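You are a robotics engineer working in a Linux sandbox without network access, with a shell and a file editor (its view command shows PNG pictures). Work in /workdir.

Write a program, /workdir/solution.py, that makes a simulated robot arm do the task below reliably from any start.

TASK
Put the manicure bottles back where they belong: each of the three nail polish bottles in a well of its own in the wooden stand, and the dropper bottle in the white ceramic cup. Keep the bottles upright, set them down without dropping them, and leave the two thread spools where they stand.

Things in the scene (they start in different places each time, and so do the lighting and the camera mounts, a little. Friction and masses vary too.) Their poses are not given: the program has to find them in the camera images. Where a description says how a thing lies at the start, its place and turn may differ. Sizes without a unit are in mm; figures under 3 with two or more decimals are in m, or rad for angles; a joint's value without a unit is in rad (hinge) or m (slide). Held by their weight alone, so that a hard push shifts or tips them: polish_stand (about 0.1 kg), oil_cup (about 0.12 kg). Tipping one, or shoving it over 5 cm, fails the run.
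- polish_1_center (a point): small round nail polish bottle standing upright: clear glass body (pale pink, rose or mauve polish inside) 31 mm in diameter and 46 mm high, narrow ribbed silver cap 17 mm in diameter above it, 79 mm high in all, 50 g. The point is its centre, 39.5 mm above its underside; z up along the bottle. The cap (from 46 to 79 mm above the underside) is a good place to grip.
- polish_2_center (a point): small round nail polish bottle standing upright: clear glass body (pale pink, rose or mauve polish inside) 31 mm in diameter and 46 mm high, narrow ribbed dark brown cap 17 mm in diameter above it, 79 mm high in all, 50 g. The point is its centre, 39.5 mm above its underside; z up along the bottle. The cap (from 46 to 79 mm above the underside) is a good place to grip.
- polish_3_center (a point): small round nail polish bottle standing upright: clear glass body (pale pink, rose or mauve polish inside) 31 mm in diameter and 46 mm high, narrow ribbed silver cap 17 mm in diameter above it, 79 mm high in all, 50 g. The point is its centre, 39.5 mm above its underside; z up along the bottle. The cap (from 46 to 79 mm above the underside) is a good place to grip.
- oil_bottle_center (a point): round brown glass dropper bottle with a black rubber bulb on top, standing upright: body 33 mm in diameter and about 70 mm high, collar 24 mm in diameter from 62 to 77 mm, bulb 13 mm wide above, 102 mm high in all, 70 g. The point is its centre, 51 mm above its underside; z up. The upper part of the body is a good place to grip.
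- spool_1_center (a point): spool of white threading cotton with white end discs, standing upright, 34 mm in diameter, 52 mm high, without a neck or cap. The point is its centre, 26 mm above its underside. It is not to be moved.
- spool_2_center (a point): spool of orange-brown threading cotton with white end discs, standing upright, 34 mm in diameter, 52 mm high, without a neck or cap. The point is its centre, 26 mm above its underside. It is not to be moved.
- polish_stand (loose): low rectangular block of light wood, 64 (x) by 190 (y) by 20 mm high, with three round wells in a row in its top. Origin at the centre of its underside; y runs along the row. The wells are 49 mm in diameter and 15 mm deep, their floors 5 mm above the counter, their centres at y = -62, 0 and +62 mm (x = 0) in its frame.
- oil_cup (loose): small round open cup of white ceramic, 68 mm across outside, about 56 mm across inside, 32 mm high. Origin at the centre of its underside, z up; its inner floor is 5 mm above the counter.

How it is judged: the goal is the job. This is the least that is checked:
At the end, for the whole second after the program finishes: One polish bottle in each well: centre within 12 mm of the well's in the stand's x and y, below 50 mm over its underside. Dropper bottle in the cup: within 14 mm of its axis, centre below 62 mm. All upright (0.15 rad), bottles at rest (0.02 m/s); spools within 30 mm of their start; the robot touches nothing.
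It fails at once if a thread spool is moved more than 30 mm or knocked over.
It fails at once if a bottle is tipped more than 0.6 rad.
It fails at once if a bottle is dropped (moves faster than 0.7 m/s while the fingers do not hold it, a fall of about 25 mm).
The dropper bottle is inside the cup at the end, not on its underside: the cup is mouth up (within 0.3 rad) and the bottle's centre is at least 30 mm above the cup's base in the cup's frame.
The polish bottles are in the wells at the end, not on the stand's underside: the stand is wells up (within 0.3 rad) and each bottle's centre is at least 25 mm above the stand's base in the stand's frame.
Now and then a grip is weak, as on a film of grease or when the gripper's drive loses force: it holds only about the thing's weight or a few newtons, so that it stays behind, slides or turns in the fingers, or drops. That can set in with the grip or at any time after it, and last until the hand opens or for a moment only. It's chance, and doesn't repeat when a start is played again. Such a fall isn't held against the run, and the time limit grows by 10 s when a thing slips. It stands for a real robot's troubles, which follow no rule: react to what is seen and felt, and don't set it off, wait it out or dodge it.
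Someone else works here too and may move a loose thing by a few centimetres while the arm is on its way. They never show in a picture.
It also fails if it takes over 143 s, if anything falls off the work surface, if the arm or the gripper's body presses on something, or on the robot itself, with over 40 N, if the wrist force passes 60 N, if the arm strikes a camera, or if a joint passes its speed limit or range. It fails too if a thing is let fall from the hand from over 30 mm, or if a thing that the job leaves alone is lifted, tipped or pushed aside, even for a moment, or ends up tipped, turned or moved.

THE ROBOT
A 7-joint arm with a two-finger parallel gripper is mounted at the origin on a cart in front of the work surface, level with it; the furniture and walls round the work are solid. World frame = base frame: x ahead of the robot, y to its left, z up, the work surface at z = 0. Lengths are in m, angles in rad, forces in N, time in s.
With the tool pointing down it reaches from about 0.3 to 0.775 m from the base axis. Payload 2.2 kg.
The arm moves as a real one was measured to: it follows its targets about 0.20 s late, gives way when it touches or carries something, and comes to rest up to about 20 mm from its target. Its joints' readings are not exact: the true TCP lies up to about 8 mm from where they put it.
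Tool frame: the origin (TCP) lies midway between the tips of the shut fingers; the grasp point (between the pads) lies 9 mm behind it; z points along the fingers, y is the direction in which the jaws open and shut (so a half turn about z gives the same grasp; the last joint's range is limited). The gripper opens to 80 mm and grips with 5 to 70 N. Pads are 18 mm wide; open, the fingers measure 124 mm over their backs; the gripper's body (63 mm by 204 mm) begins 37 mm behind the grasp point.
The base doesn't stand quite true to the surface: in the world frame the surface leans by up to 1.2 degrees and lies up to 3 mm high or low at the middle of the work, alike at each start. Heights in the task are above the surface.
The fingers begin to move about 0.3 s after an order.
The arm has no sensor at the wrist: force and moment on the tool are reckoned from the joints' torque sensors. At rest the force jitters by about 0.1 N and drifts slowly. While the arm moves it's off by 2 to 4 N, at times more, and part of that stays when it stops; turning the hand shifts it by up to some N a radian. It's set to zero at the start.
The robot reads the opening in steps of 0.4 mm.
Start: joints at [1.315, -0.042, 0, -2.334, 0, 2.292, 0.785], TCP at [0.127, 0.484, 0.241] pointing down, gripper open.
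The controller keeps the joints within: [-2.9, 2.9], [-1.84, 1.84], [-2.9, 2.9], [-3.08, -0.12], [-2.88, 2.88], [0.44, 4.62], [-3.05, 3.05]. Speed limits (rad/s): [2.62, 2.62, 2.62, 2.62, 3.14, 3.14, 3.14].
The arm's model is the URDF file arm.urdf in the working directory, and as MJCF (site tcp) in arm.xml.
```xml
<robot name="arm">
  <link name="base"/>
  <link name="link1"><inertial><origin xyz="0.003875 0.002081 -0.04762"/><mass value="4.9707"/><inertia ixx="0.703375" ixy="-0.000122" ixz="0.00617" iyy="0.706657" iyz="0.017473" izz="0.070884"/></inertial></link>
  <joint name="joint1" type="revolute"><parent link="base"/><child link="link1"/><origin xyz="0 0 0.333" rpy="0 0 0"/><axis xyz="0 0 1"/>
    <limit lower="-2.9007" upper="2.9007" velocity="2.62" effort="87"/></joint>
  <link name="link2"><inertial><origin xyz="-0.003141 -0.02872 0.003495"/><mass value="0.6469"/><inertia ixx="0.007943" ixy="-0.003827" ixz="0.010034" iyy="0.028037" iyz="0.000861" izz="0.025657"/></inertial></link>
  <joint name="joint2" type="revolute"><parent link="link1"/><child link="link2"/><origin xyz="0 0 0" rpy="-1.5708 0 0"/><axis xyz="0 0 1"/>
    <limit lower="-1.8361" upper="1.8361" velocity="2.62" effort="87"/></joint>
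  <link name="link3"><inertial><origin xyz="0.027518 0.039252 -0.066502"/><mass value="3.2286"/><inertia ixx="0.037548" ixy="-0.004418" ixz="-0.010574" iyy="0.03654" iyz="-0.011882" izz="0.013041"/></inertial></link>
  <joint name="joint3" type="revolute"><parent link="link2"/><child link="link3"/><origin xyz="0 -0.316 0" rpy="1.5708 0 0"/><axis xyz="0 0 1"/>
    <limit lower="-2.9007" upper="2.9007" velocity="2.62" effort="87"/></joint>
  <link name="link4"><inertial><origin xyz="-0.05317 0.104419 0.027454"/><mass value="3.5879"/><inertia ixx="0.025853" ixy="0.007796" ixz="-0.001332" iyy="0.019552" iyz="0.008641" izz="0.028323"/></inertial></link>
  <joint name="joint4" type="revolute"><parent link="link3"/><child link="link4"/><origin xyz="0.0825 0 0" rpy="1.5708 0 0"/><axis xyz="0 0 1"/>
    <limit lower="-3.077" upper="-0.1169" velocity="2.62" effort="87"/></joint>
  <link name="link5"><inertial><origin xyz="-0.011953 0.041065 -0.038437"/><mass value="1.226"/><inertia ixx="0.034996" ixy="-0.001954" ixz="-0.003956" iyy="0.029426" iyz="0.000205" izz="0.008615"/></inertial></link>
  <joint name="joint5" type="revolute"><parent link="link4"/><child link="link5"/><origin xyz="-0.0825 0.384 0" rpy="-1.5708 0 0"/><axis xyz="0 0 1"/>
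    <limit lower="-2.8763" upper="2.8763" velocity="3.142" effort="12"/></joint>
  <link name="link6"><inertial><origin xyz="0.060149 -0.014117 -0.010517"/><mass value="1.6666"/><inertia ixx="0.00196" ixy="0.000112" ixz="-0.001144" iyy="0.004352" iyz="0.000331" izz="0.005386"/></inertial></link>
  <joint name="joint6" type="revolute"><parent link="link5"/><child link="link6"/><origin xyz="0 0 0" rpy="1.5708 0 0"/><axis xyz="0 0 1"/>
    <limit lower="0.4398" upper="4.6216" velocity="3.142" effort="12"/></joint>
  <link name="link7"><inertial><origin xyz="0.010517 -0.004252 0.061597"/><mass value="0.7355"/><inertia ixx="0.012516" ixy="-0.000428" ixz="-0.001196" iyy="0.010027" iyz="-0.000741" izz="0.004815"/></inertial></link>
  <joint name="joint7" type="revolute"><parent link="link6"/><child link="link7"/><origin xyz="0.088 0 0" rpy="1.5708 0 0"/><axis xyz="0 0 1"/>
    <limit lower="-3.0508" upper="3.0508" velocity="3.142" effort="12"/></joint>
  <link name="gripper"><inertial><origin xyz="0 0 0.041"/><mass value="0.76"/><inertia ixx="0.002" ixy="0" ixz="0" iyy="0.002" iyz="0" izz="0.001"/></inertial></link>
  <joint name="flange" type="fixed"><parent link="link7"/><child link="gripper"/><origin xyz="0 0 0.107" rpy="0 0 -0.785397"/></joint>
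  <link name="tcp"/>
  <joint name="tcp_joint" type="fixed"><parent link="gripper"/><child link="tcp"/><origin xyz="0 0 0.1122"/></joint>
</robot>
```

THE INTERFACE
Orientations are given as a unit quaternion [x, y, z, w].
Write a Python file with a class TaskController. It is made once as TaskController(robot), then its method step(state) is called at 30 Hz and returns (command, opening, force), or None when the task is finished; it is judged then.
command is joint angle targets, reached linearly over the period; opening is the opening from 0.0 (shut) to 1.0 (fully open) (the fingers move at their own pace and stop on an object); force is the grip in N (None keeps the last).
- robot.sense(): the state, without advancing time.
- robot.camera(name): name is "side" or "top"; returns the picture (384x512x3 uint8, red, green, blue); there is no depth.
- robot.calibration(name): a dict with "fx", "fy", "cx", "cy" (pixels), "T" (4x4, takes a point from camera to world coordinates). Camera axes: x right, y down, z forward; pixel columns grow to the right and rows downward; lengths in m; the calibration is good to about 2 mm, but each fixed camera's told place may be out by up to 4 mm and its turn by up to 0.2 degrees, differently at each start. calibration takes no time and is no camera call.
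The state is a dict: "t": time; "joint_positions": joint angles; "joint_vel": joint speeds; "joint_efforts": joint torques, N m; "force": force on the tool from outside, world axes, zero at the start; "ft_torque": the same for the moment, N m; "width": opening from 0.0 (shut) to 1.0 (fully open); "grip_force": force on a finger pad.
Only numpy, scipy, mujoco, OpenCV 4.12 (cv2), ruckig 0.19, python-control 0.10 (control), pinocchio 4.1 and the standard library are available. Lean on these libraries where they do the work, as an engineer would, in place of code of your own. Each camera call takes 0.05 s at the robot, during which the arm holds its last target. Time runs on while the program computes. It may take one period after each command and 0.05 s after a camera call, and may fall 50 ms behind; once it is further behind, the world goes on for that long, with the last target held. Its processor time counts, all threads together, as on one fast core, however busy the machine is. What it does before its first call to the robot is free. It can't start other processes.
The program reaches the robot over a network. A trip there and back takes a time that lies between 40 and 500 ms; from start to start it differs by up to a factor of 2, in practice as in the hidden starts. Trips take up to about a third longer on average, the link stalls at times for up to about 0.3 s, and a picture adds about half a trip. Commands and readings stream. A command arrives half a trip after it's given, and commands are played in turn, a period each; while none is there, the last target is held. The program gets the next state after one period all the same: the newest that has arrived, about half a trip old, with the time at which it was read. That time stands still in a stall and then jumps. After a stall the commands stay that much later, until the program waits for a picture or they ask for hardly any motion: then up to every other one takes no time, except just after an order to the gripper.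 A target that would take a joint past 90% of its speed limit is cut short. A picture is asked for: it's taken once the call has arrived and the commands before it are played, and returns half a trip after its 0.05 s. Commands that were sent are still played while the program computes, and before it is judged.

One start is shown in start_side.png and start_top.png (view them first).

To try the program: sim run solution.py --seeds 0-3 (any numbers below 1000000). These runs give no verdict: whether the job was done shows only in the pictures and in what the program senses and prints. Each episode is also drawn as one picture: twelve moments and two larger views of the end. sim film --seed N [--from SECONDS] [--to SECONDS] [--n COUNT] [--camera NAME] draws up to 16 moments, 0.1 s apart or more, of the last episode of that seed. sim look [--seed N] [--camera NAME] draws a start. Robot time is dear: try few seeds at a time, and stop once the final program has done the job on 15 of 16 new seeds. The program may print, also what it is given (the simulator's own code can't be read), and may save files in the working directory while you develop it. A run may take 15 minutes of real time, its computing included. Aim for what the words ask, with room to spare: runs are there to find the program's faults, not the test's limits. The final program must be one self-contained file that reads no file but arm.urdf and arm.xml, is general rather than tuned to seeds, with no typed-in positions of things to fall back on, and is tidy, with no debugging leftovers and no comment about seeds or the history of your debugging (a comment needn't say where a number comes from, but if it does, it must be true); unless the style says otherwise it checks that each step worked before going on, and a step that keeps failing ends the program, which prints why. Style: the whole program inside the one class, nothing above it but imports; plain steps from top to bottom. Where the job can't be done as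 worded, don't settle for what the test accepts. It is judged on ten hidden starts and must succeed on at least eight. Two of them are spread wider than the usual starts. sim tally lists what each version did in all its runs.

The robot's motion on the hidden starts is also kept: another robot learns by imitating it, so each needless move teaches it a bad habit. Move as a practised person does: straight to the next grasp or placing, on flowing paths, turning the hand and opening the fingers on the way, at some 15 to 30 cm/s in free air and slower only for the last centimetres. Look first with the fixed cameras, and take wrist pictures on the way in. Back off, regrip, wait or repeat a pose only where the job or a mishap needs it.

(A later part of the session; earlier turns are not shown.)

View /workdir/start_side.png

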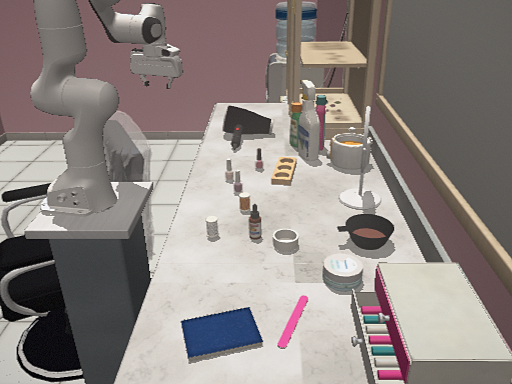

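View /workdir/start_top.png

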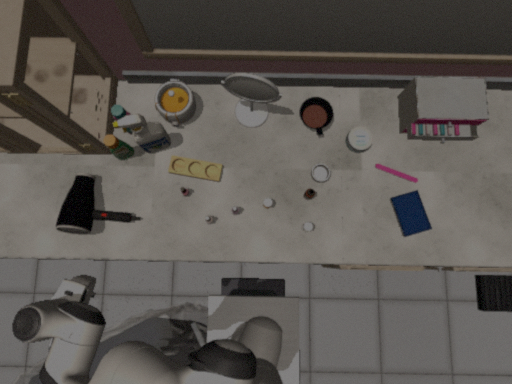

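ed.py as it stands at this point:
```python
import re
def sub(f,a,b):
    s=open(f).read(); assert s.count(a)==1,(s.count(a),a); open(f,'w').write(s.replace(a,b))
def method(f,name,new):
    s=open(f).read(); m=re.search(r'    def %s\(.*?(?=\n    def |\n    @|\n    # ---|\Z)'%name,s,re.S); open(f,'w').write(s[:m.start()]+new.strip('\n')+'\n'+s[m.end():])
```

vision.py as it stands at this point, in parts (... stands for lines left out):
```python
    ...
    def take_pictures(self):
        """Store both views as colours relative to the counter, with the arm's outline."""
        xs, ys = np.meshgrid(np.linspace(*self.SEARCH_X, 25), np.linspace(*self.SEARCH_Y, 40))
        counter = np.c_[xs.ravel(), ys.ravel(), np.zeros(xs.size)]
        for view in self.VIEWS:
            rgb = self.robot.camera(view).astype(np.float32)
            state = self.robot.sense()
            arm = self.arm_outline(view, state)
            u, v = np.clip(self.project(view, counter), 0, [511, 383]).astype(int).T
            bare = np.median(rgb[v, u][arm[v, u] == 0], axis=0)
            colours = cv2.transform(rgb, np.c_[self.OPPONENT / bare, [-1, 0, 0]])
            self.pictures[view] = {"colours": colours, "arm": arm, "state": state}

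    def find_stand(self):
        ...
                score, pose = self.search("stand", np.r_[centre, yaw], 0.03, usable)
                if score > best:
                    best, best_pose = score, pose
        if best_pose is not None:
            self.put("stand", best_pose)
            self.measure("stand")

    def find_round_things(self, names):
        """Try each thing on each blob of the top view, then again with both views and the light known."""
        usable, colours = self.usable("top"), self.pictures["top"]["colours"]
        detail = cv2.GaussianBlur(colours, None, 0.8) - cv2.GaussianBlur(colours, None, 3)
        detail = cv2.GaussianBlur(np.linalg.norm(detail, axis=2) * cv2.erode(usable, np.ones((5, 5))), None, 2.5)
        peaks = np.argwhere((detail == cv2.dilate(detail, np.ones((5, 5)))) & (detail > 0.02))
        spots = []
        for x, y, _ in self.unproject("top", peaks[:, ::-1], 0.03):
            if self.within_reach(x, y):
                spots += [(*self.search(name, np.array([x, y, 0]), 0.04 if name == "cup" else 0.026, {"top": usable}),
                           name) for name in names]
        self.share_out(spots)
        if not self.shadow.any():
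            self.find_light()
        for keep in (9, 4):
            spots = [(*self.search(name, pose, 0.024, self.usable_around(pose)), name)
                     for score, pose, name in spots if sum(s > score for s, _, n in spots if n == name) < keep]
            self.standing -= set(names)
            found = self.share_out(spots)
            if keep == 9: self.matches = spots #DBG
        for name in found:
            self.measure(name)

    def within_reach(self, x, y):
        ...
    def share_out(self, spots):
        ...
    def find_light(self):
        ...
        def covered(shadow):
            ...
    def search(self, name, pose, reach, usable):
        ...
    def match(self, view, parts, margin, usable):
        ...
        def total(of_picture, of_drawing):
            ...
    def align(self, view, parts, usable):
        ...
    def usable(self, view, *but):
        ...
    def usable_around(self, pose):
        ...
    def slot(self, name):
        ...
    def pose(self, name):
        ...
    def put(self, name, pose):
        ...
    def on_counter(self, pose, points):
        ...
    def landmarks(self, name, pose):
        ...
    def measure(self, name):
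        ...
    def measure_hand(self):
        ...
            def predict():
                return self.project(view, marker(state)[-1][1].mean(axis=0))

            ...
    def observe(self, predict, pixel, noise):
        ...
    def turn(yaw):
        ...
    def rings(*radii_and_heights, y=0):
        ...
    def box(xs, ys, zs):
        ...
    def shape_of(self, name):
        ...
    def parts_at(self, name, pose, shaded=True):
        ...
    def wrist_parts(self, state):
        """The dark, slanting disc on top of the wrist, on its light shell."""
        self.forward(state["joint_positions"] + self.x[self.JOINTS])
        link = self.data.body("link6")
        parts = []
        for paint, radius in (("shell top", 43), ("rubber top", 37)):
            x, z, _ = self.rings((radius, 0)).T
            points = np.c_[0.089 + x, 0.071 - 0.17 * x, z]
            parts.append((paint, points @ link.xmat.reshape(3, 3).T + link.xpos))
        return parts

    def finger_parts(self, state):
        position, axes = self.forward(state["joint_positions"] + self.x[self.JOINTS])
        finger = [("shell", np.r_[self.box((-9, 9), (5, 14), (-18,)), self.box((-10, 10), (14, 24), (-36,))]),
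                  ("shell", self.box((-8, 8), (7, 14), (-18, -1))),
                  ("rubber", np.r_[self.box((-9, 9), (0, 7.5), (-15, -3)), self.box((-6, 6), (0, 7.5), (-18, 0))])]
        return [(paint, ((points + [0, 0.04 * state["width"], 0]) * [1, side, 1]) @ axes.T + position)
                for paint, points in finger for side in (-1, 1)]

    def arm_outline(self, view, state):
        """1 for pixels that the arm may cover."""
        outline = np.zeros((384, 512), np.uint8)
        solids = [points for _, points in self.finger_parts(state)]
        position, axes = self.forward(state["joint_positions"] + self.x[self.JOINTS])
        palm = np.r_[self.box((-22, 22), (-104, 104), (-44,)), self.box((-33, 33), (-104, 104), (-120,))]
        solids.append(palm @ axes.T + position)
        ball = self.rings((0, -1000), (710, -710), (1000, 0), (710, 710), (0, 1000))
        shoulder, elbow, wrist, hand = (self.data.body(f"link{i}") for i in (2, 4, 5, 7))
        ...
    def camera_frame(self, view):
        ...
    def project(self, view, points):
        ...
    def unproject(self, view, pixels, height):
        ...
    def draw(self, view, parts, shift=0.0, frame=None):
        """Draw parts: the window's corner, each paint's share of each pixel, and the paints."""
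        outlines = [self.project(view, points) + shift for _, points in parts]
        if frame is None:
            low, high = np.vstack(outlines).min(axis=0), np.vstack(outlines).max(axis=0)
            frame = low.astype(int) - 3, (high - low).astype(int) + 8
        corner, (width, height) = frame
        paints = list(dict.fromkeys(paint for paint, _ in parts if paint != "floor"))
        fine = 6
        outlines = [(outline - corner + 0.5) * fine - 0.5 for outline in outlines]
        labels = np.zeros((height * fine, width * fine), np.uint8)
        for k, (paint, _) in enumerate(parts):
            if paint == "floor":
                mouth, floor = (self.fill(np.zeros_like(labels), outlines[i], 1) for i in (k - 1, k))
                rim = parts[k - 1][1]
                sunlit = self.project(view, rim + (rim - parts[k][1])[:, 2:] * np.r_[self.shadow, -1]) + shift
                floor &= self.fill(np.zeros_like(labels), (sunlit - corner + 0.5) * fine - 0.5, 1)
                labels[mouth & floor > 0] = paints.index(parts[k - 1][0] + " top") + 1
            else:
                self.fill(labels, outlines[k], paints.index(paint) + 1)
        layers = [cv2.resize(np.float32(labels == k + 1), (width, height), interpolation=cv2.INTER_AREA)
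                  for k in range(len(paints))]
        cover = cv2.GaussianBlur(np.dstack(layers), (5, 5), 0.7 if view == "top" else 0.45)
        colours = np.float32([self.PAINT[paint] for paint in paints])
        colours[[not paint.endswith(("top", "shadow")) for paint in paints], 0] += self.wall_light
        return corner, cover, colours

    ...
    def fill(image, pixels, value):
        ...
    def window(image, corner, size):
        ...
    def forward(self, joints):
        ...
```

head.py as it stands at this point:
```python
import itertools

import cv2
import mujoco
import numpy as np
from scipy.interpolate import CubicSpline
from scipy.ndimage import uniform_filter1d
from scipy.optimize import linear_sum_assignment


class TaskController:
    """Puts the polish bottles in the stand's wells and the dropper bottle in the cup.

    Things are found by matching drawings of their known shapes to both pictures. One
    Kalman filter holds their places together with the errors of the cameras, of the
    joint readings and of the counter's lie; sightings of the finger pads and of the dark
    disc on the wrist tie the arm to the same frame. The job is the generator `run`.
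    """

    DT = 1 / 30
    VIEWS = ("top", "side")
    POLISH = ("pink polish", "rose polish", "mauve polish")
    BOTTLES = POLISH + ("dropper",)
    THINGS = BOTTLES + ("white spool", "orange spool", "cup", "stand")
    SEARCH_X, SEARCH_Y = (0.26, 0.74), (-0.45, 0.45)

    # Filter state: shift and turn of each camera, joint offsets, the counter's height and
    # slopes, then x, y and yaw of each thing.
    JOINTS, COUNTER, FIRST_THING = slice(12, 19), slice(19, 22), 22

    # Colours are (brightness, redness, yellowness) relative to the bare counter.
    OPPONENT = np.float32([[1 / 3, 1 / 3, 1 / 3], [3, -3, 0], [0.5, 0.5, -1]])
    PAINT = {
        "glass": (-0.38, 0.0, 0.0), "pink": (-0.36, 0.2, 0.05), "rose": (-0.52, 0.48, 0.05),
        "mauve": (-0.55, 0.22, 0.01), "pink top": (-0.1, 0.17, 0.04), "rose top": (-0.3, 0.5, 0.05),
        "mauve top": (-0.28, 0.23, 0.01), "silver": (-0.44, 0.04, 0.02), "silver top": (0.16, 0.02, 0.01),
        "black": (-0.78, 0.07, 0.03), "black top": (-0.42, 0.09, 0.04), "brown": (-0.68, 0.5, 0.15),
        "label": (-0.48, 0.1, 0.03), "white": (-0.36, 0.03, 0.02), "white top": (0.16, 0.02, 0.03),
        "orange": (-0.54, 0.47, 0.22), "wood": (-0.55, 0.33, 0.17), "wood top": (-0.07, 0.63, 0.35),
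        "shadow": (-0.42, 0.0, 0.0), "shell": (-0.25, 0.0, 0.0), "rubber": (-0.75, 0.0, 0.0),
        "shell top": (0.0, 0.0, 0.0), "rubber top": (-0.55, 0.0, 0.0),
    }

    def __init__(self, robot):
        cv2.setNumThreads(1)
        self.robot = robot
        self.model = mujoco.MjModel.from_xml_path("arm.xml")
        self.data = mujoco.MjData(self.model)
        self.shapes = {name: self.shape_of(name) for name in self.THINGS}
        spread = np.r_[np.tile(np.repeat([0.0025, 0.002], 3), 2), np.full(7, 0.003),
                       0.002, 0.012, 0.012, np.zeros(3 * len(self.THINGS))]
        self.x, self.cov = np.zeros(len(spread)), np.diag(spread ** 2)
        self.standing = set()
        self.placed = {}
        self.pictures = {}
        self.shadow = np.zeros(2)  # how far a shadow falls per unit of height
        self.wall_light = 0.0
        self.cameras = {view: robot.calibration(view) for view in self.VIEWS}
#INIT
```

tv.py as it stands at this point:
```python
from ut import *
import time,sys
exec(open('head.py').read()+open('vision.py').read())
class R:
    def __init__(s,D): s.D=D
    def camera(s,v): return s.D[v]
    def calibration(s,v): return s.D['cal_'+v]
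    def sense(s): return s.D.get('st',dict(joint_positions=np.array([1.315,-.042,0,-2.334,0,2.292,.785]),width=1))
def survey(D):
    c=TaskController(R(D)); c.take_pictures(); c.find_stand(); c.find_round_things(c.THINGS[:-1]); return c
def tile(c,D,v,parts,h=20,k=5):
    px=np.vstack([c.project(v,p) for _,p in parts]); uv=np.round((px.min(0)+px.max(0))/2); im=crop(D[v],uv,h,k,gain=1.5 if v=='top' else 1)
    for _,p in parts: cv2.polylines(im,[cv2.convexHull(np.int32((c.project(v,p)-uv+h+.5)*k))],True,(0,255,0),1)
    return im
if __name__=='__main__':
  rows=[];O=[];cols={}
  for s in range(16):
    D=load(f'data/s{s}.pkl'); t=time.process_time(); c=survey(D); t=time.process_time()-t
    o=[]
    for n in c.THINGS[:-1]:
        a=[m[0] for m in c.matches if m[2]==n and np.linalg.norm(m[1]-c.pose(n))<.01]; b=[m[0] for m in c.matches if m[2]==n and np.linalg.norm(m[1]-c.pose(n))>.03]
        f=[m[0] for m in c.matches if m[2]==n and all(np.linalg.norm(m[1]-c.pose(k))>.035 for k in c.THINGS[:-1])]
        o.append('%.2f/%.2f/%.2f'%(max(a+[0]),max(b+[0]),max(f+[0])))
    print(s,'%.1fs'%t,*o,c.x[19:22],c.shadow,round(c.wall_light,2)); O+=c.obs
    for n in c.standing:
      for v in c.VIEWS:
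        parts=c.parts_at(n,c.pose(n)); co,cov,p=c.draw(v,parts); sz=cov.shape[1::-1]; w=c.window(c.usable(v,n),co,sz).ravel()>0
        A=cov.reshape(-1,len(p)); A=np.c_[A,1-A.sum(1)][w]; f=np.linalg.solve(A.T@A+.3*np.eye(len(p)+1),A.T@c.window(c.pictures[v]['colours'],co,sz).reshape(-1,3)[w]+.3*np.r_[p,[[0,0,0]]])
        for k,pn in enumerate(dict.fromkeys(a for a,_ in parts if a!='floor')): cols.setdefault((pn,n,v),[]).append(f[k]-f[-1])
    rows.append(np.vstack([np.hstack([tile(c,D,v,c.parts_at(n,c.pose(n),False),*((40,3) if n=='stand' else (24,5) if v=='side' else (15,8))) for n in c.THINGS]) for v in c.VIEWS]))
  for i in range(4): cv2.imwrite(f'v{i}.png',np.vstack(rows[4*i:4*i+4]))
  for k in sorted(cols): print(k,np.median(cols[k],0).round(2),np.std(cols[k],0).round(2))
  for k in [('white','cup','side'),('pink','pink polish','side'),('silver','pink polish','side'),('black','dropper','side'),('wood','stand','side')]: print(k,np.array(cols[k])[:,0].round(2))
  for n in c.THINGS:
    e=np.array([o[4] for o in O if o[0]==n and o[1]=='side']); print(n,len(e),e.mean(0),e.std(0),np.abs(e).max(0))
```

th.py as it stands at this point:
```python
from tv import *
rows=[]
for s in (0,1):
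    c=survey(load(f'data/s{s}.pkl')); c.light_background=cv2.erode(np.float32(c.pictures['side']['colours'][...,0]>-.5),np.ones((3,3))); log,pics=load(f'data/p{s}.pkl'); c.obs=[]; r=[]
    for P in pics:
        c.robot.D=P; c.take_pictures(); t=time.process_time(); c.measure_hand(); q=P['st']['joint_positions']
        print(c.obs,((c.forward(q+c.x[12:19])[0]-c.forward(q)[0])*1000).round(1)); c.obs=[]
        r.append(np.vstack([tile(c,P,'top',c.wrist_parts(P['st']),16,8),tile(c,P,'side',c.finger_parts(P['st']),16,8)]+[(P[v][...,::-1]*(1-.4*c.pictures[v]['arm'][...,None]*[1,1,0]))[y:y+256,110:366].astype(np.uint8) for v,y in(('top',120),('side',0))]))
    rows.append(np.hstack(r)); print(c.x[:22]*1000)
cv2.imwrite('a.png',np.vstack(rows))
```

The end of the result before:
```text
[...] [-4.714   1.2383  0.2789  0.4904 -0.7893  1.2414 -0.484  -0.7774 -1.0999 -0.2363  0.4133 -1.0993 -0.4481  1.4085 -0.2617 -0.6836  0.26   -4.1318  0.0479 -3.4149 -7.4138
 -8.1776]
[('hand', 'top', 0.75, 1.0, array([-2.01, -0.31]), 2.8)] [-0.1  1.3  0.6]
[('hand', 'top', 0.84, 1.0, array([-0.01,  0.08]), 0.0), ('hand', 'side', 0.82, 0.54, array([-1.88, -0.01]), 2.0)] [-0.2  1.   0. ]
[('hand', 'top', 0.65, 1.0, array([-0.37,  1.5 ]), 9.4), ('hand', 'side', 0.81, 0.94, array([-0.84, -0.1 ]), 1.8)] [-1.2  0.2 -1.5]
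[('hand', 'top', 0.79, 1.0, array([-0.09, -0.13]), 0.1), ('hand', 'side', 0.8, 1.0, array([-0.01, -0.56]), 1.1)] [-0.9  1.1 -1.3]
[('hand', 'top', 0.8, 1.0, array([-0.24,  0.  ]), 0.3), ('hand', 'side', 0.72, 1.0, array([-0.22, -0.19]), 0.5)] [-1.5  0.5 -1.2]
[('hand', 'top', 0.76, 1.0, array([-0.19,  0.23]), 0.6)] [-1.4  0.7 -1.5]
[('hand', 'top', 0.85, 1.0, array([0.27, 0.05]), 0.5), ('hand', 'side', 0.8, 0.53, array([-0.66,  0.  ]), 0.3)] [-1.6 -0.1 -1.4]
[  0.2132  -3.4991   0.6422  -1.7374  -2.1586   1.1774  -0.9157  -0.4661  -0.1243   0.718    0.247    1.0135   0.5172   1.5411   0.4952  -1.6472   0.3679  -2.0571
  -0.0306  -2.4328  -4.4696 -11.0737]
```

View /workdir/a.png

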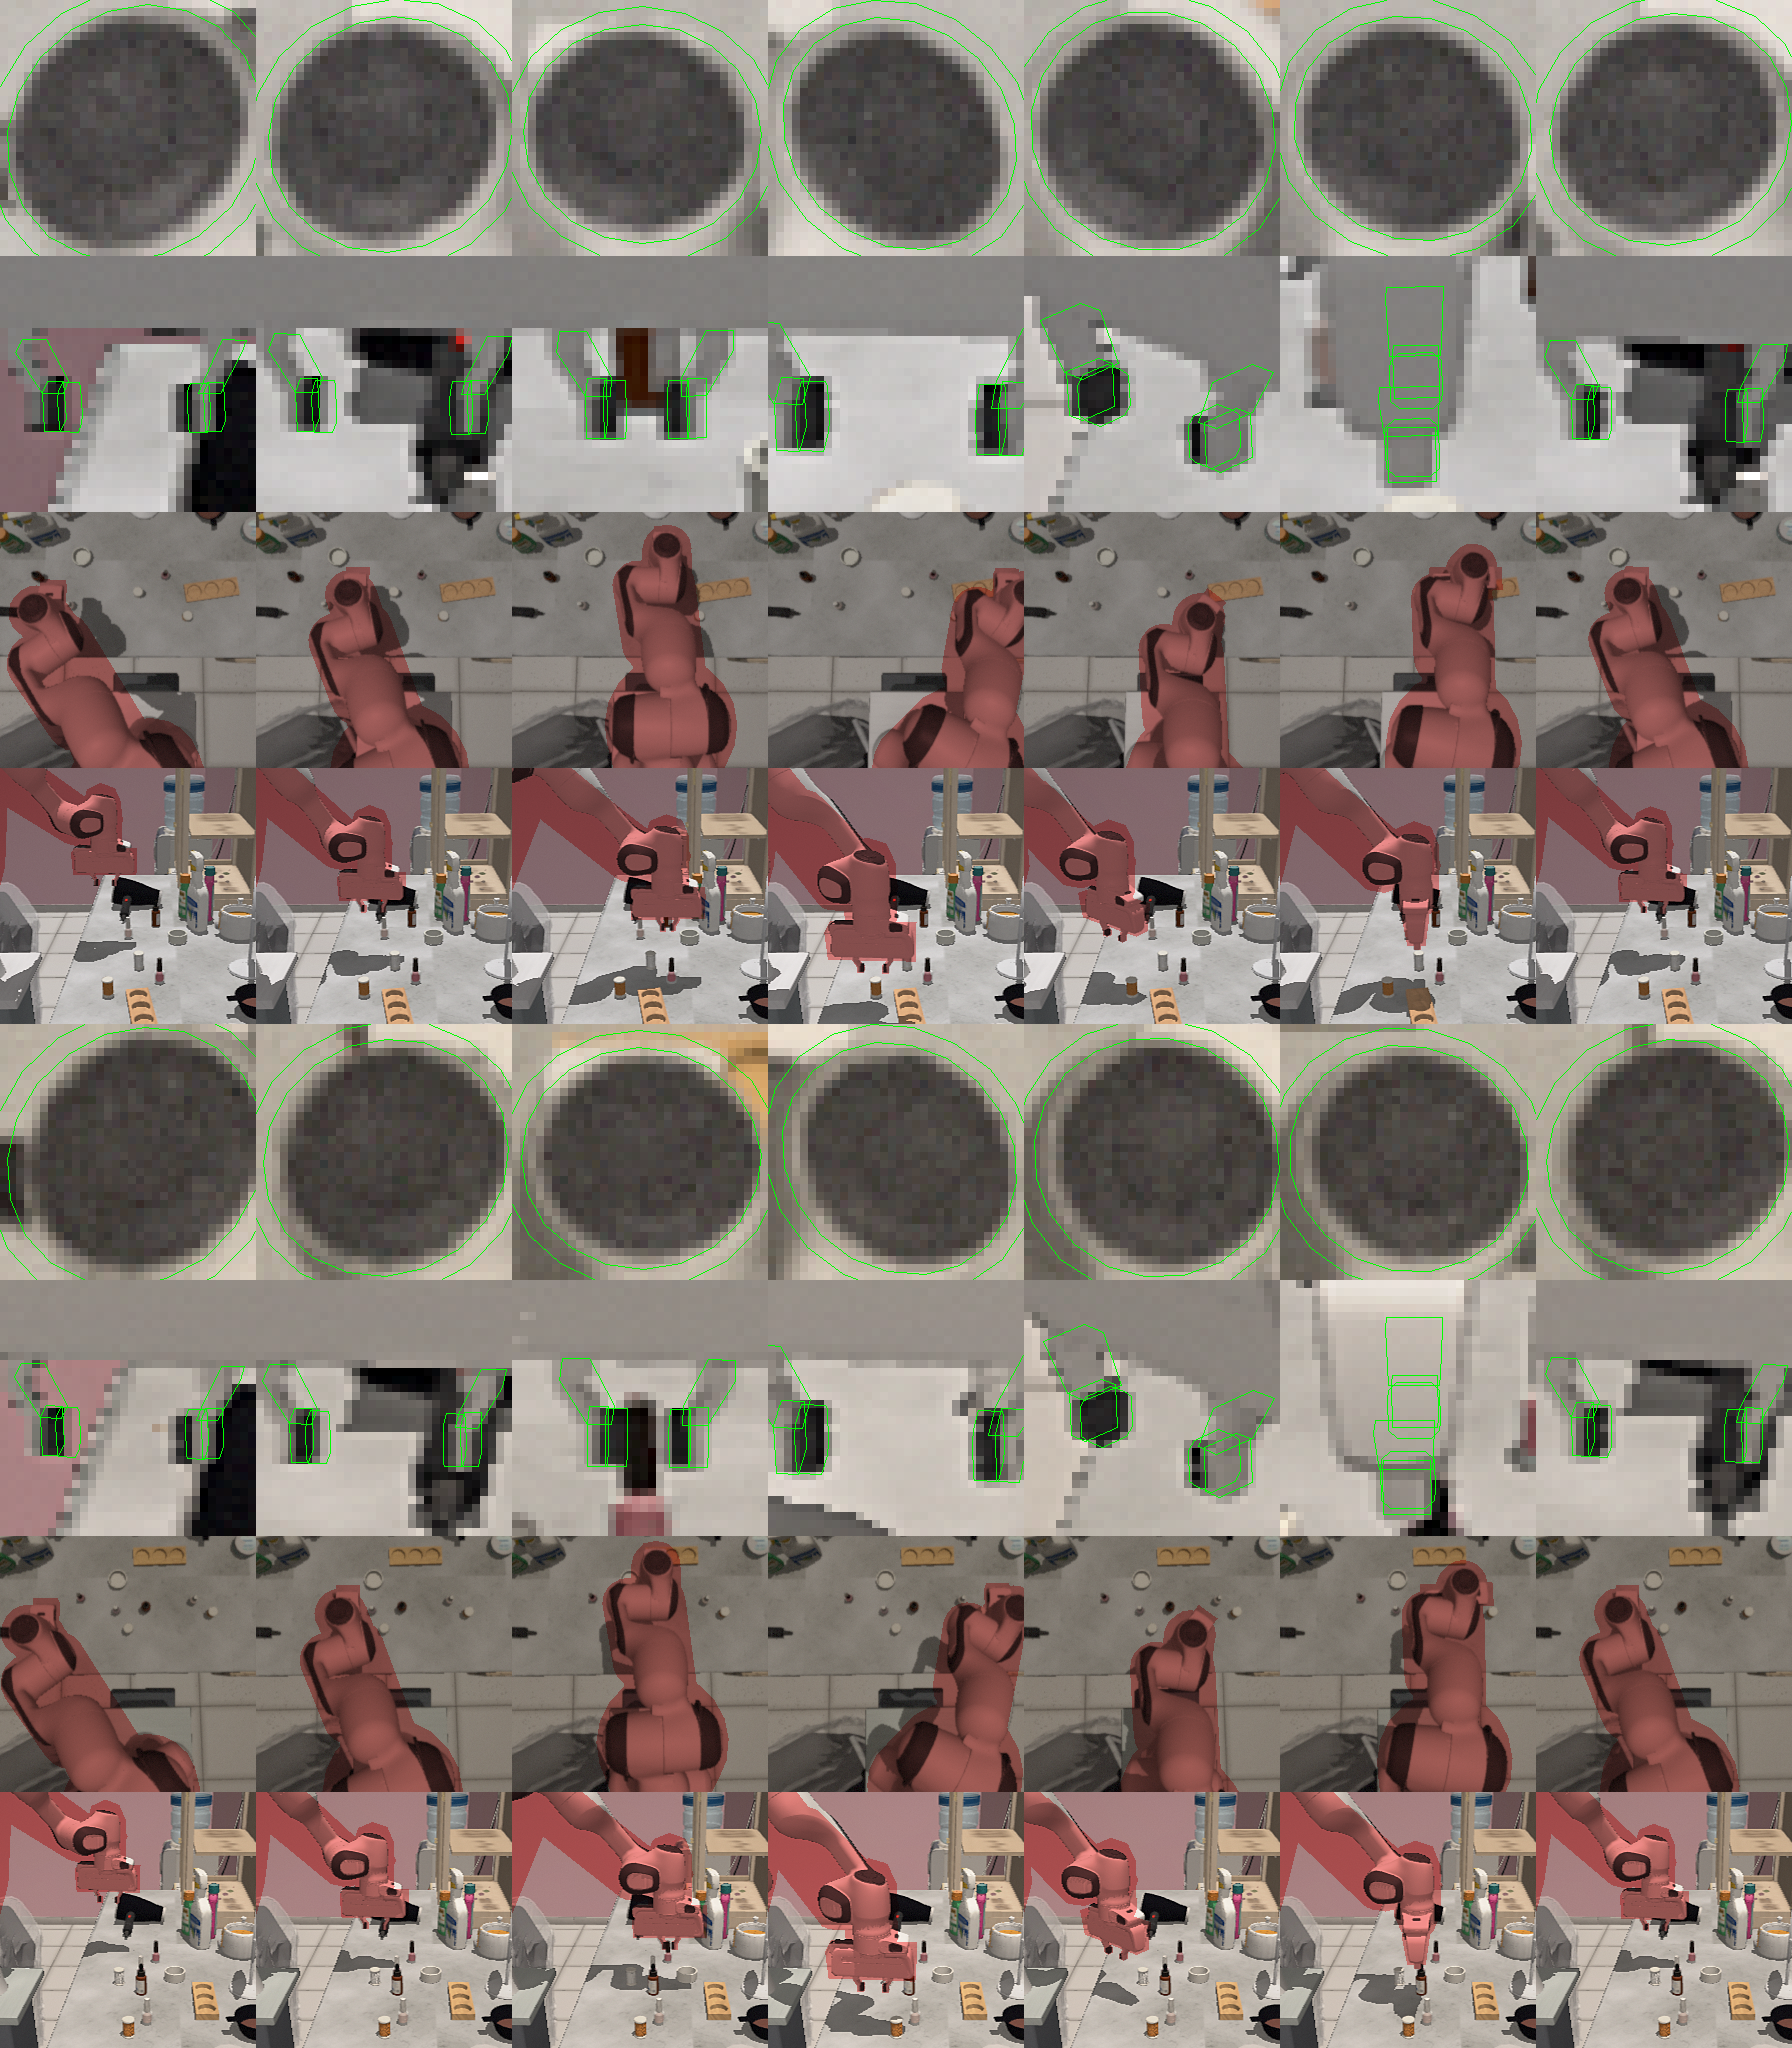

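```bash
cd /workdir; python - <<'E'
from ed import *
f='vision.py'
sub(f,'''            self.pictures[view] = {"colours": colours, "arm": arm, "state": state}''','''            ceiling = np.percentile(cv2.blur(rgb, (3, 3))[::2, ::2], 99.9, axis=(0, 1)) / bare - 1
            self.pictures[view] = {"colours": colours, "ceiling": ceiling, "arm": arm, "state": state}''')
sub(f,'''        return corner, cover, colours''','''        rgb = np.minimum(np.linalg.solve(self.OPPONENT, colours.T).T, self.pictures[view]["ceiling"])
        return corner, cover, np.float32(rgb @ self.OPPONENT.T)''')
sub('head.py','"white top": (0.16, 0.02, 0.03)','"white top": (0.19, 0.04, 0.04)')
method(f,'find_round_things','''
    def find_round_things(self, names):
        """Try each thing on each blob of the top view, then the likeliest spots in both views."""
        usable, colours = self.usable("top"), self.pictures["top"]["colours"]
        detail = cv2.GaussianBlur(colours, None, 0.8) - cv2.GaussianBlur(colours, None, 3)
        detail[..., 0] *= np.where(colours[..., 0] > 0.04, 1.5, 0.5)  # mere darkness may be a shadow
        detail = cv2.GaussianBlur(np.linalg.norm(detail, axis=2) * cv2.erode(usable, np.ones((5, 5))), None, 2)
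        peaks = np.argwhere((detail == cv2.dilate(detail, np.ones((5, 5)))) & (detail > 0.016))
        spots = [(*self.search(name, np.array([x, y, 0]), 0.046 if name == "cup" else 0.026, {"top": usable}), name)
                 for x, y, _ in self.unproject("top", peaks[:, ::-1], 0.03) if self.within_reach(x, y)
                 for name in names]
        for keep in (12, 4):
            self.share_out(spots)
            spots = [(*self.search(name, pose, 0.024, self.usable_around(pose)), name)
                     for score, pose, name in spots if sum(s > score for s, _, n in spots if n == name) < keep]
            self.standing -= set(names)
            if keep == 12: self.matches = spots #DBG
        return self.share_out(spots)
''')
sub(f,'(("shell top", 43), ("rubber top", 37))','(("shell top", 39), ("rubber top", 34))')
method(f,'finger_parts','''
    def finger_parts(self, state):
        """The fingers with their dark pads, furthest from the side camera first."""
        position, axes = self.forward(state["joint_positions"] + self.x[self.JOINTS])
        finger = [("shell", np.r_[self.box((-8, 8), (6, 14), (-20,)), self.box((-10, 10), (16, 26), (-38,))]),
                  ("shell", self.box((-8, 8), (8, 14), (-18, -1))),
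                  ("rubber", np.r_[self.box((-9, 9), (1, 8), (-15, -3)), self.box((-6, 6), (1, 8), (-18, 0))])]
        parts = [(paint, ((points + [0, 0.04 * state["width"], 0]) * [1, side, 1]) @ axes.T + position)
                 for paint, points in finger for side in (-1, 1)]
        eye = self.camera_frame("side")[0]
        return sorted(parts, key=lambda part: -abs((part[1].mean(axis=0) - eye) @ axes[:, 1]))
''')
sub(f,'marker(state)[-1][1].mean(axis=0))','np.vstack([points for _, points in marker(state)]).mean(axis=0))')
sub('tv.py',"c.find_round_things(c.THINGS[:-1]); return c","c.find_round_things(c.BOTTLES[1:]+('orange spool',)); c.find_light(); c.standing&={'stand'}; [c.measure(n) for n in c.find_round_things(c.THINGS[:-1])]; return c")
E
export OMP_NUM_THREADS=1; python th.py >th.out & python tv.py | grep -v "^("; wait; cat th.out
```

View /workdir/v2.png

```text
0 4.1s 0.75/0.87/0.41 0.91/0.78/0.39 0.91/0.75/0.43 0.79/0.59/0.45 0.90/0.69/0.30 0.88/0.69/0.15 0.91/0.47/0.28 [ 0.0001 -0.007  -0.0073] [ 0.   -0.16] -0.12
1 4.3s 0.83/0.72/0.28 0.89/0.59/0.37 0.74/0.76/0.31 0.82/0.60/0.43 0.80/0.66/0.32 0.89/0.62/0.34 0.84/0.40/0.34 [-0.001  -0.0044 -0.0081] [-0.08  0.16] 0.04
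2 4.4s 0.85/0.83/0.43 0.89/0.78/0.42 0.88/0.81/0.43 0.86/0.61/0.50 0.84/0.67/0.50 0.82/0.61/0.39 0.86/0.48/0.36 [ 0.0005 -0.0045 -0.0092] [-0.03 -0.47] -0.04
3 4.1s 0.90/0.88/0.35 0.94/0.80/0.37 0.93/0.91/0.36 0.90/0.58/0.43 0.84/0.64/0.33 0.83/0.67/0.35 0.86/0.48/0.22 [-0.0005  0.0009 -0.0129] [-0.11  0.  ] -0.12
4 4.1s 0.85/0.85/0.34 0.95/0.81/0.38 0.94/0.85/0.36 0.90/0.61/0.47 0.86/0.71/0.31 0.93/0.57/0.28 0.92/0.40/0.23 [-0.0007 -0.0066 -0.0043] [-0.11  0.  ] -0.04
5 5.0s 0.90/0.86/0.35 0.93/0.82/0.38 0.93/0.89/0.37 0.85/0.64/0.46 0.74/0.65/0.36 0.87/0.57/0.33 0.88/0.49/0.49 [-0.0003  0.0009 -0.0068] [-0.08 -0.08] -0.12
6 3.9s 0.88/0.85/0.33 0.92/0.78/0.37 0.90/0.87/0.42 0.87/0.61/0.45 0.86/0.65/0.54 0.90/0.59/0.38 0.88/0.46/0.32 [-0.0001 -0.0016 -0.0109] [-0.11 -0.03] -0.04
7 4.2s 0.92/0.87/0.36 0.96/0.80/0.41 0.95/0.92/0.37 0.90/0.63/0.49 0.91/0.78/0.36 0.89/0.69/0.27 0.90/0.39/0.25 [-0.0003 -0.0038 -0.011 ] [-0.08 -0.03] -0.12
8 4.5s 0.90/0.85/0.32 0.92/0.75/0.38 0.91/0.89/0.34 0.90/0.62/0.45 0.84/0.70/0.37 0.90/0.59/0.25 0.84/0.39/0.39 [-0.0008 -0.0024 -0.0098] [-0.08 -0.03] -0.04
9 4.7s 0.90/0.86/0.48 0.92/0.82/0.39 0.92/0.91/0.48 0.89/0.62/0.47 0.88/0.74/0.37 0.92/0.64/0.36 0.87/0.40/0.24 [ 0.0001 -0.0073 -0.0083] [-0.19 -0.03] -0.04
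10 3.7s 0.78/0.74/0.26 0.94/0.66/0.40 0.88/0.77/0.28 0.84/0.60/0.39 0.59/0.57/0.28 0.90/0.55/0.32 0.67/0.36/0.30 [ 0.0002 -0.0084 -0.0107] [0.08 0.05] 0.2
11 6.0s 0.82/0.76/0.41 0.85/0.76/0.00 0.83/0.76/0.43 0.83/0.59/0.00 0.80/0.61/0.48 0.88/0.65/0.33 0.45/0.44/0.44 [ 0.0002 -0.0065 -0.0096] [-0.5 -0.5] 0.12
12 4.2s 0.91/0.88/0.31 0.80/0.77/0.38 0.92/0.89/0.35 0.89/0.59/0.48 0.80/0.68/0.32 0.84/0.58/0.28 0.85/0.40/0.23 [-0.0006  0.0004 -0.0066] [-0.08 -0.03] -0.12
13 4.4s 0.90/0.85/0.35 0.87/0.75/0.35 0.92/0.87/0.37 0.88/0.58/0.40 0.84/0.65/0.44 0.87/0.62/0.32 0.87/0.40/0.37 [ 0.0002 -0.008  -0.0113] [-0.08 -0.03] -0.04
14 4.1s 0.83/0.82/0.32 0.90/0.77/0.37 0.88/0.78/0.39 0.89/0.59/0.45 0.75/0.60/0.32 0.88/0.58/0.45 0.76/0.39/0.31 [-0.0011 -0.0015 -0.0068] [0.19 0.16] -0.04
15 3.5s 0.91/0.76/0.35 0.95/0.75/0.36 0.82/0.89/0.34 0.89/0.61/0.38 0.86/0.61/0.40 0.78/0.62/0.33 0.91/0.40/0.26 [-0.0007 -0.0047 -0.0082] [-0.03  0.13] -0.04
pink polish 16 [-0.0338 -0.0431] [0.2627 0.2399] [0.59 0.49]
rose polish 16 [0.0075 0.0163] [0.4272 0.6586] [0.9  1.64]
mauve polish 15 [-0.106   0.0073] [0.288  0.4634] [0.74 1.1 ]
dropper 15 [-0.0013 -0.0693] [0.2556 0.3089] [0.73 0.74]
white spool 15 [-0.2227 -0.2047] [0.3276 0.2393] [0.71 0.57]
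orange spool 14 [-0.2686 -0.17  ] [0.3207 0.2797] [0.89 0.71]
cup 15 [-0.2027 -0.1833] [0.2567 0.286 ] [0.61 0.86]
stand 32 [0.0028 0.2719] [1.1555 0.8877] [3.21 2.28]
[('hand', 'top', 0.82, 1.0, array([ 0.43, -1.85]), 2.9)] [ 1.2 -0.9  0.2]
[('hand', 'top', 0.91, 1.0, array([ 0.13, -0.11]), 0.1), ('hand', 'side', 0.86, 0.54, array([-1.68, -0.16]), 1.7)] [ 0.6 -1.3 -0. ]
[('hand', 'top', 0.93, 1.0, array([-0.08,  0.1 ]), 0.1), ('hand', 'side', 0.72, 0.84, array([-1.3 , -0.24]), 3.9)] [-0.9 -2.1 -0.9]
[('hand', 'top', 0.94, 1.0, array([ 0.07, -0.28]), 0.3), ('hand', 'side', 0.81, 1.0, array([ 0.38, -0.61]), 1.7)] [-1.2 -0.7 -0.5]
[('hand', 'top', 0.87, 1.0, array([ 0.28, -0.18]), 0.7), ('hand', 'side', 0.78, 1.0, array([-0.49, -0.22]), 1.5)] [-1.  -0.6 -0.6]
[('hand', 'top', 0.93, 1.0, array([ 0.02, -0.07]), 0.0)] [-1.1 -0.8 -0.8]
[('hand', 'top', 0.91, 1.0, array([-0.02, -0.17]), 0.2), ('hand', 'side', 0.86, 0.53, array([-0.87,  0.02]), 0.5)] [-0.6 -1.2 -0.8]
[-3.4577  0.4387 -1.2214 -0.2478 -0.4707  1.9198 -0.3612 -0.8839 -0.9449 -0.2412  0.1097 -1.1439 -1.0931  1.2097 -1.0644  0.1093  1.4558 -3.3824  0.     -2.5413 -7.5844
 -8.1244]
[('hand', 'top', 0.83, 1.0, array([-0.87, -0.58]), 0.9)] [0.2 0.4 0.3]
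[('hand', 'top', 0.9, 1.0, array([-0.2 ,  0.14]), 0.2), ('hand', 'side', 0.82, 0.53, array([-1.62, -0.33]), 1.6)] [-0.2  0.2 -0.1]
[('hand', 'top', 0.73, 1.0, array([-0.05,  0.55]), 1.2), ('hand', 'side', 0.83, 0.95, array([-0.98, -0.36]), 3.0)] [-1.1 -0.5 -1.1]
[('hand', 'top', 0.9, 1.0, array([-0.14, -0.  ]), 0.1), ('hand', 'side', 0.83, 1.0, array([ 0.26, -0.59]), 1.5)] [-1.1  0.6 -0.9]
[('hand', 'top', 0.85, 1.0, array([ 0.14, -0.14]), 0.2), ('hand', 'side', 0.8, 1.0, array([-0.34, -0.12]), 0.7)] [-1.4  0.2 -1. ]
[('hand', 'top', 0.86, 1.0, array([0.02, 0.  ]), 0.0)] [-1.3  0.3 -1.1]
[('hand', 'top', 0.9, 1.0, array([-0.02, -0.25]), 0.4), ('hand', 'side', 0.82, 0.53, array([-0.63,  0.01]), 0.3)] [-1.3 -0.5 -1.1]
[ -0.0678  -1.9769   0.2037  -1.4333  -2.1193   1.1     -1.1785  -0.4352  -0.106    0.8112   0.4352   0.9267  -0.1185   0.874   -0.0363  -1.2895   0.9572  -2.7302
  -0.      -3.0967  -5.226  -10.0715]
```

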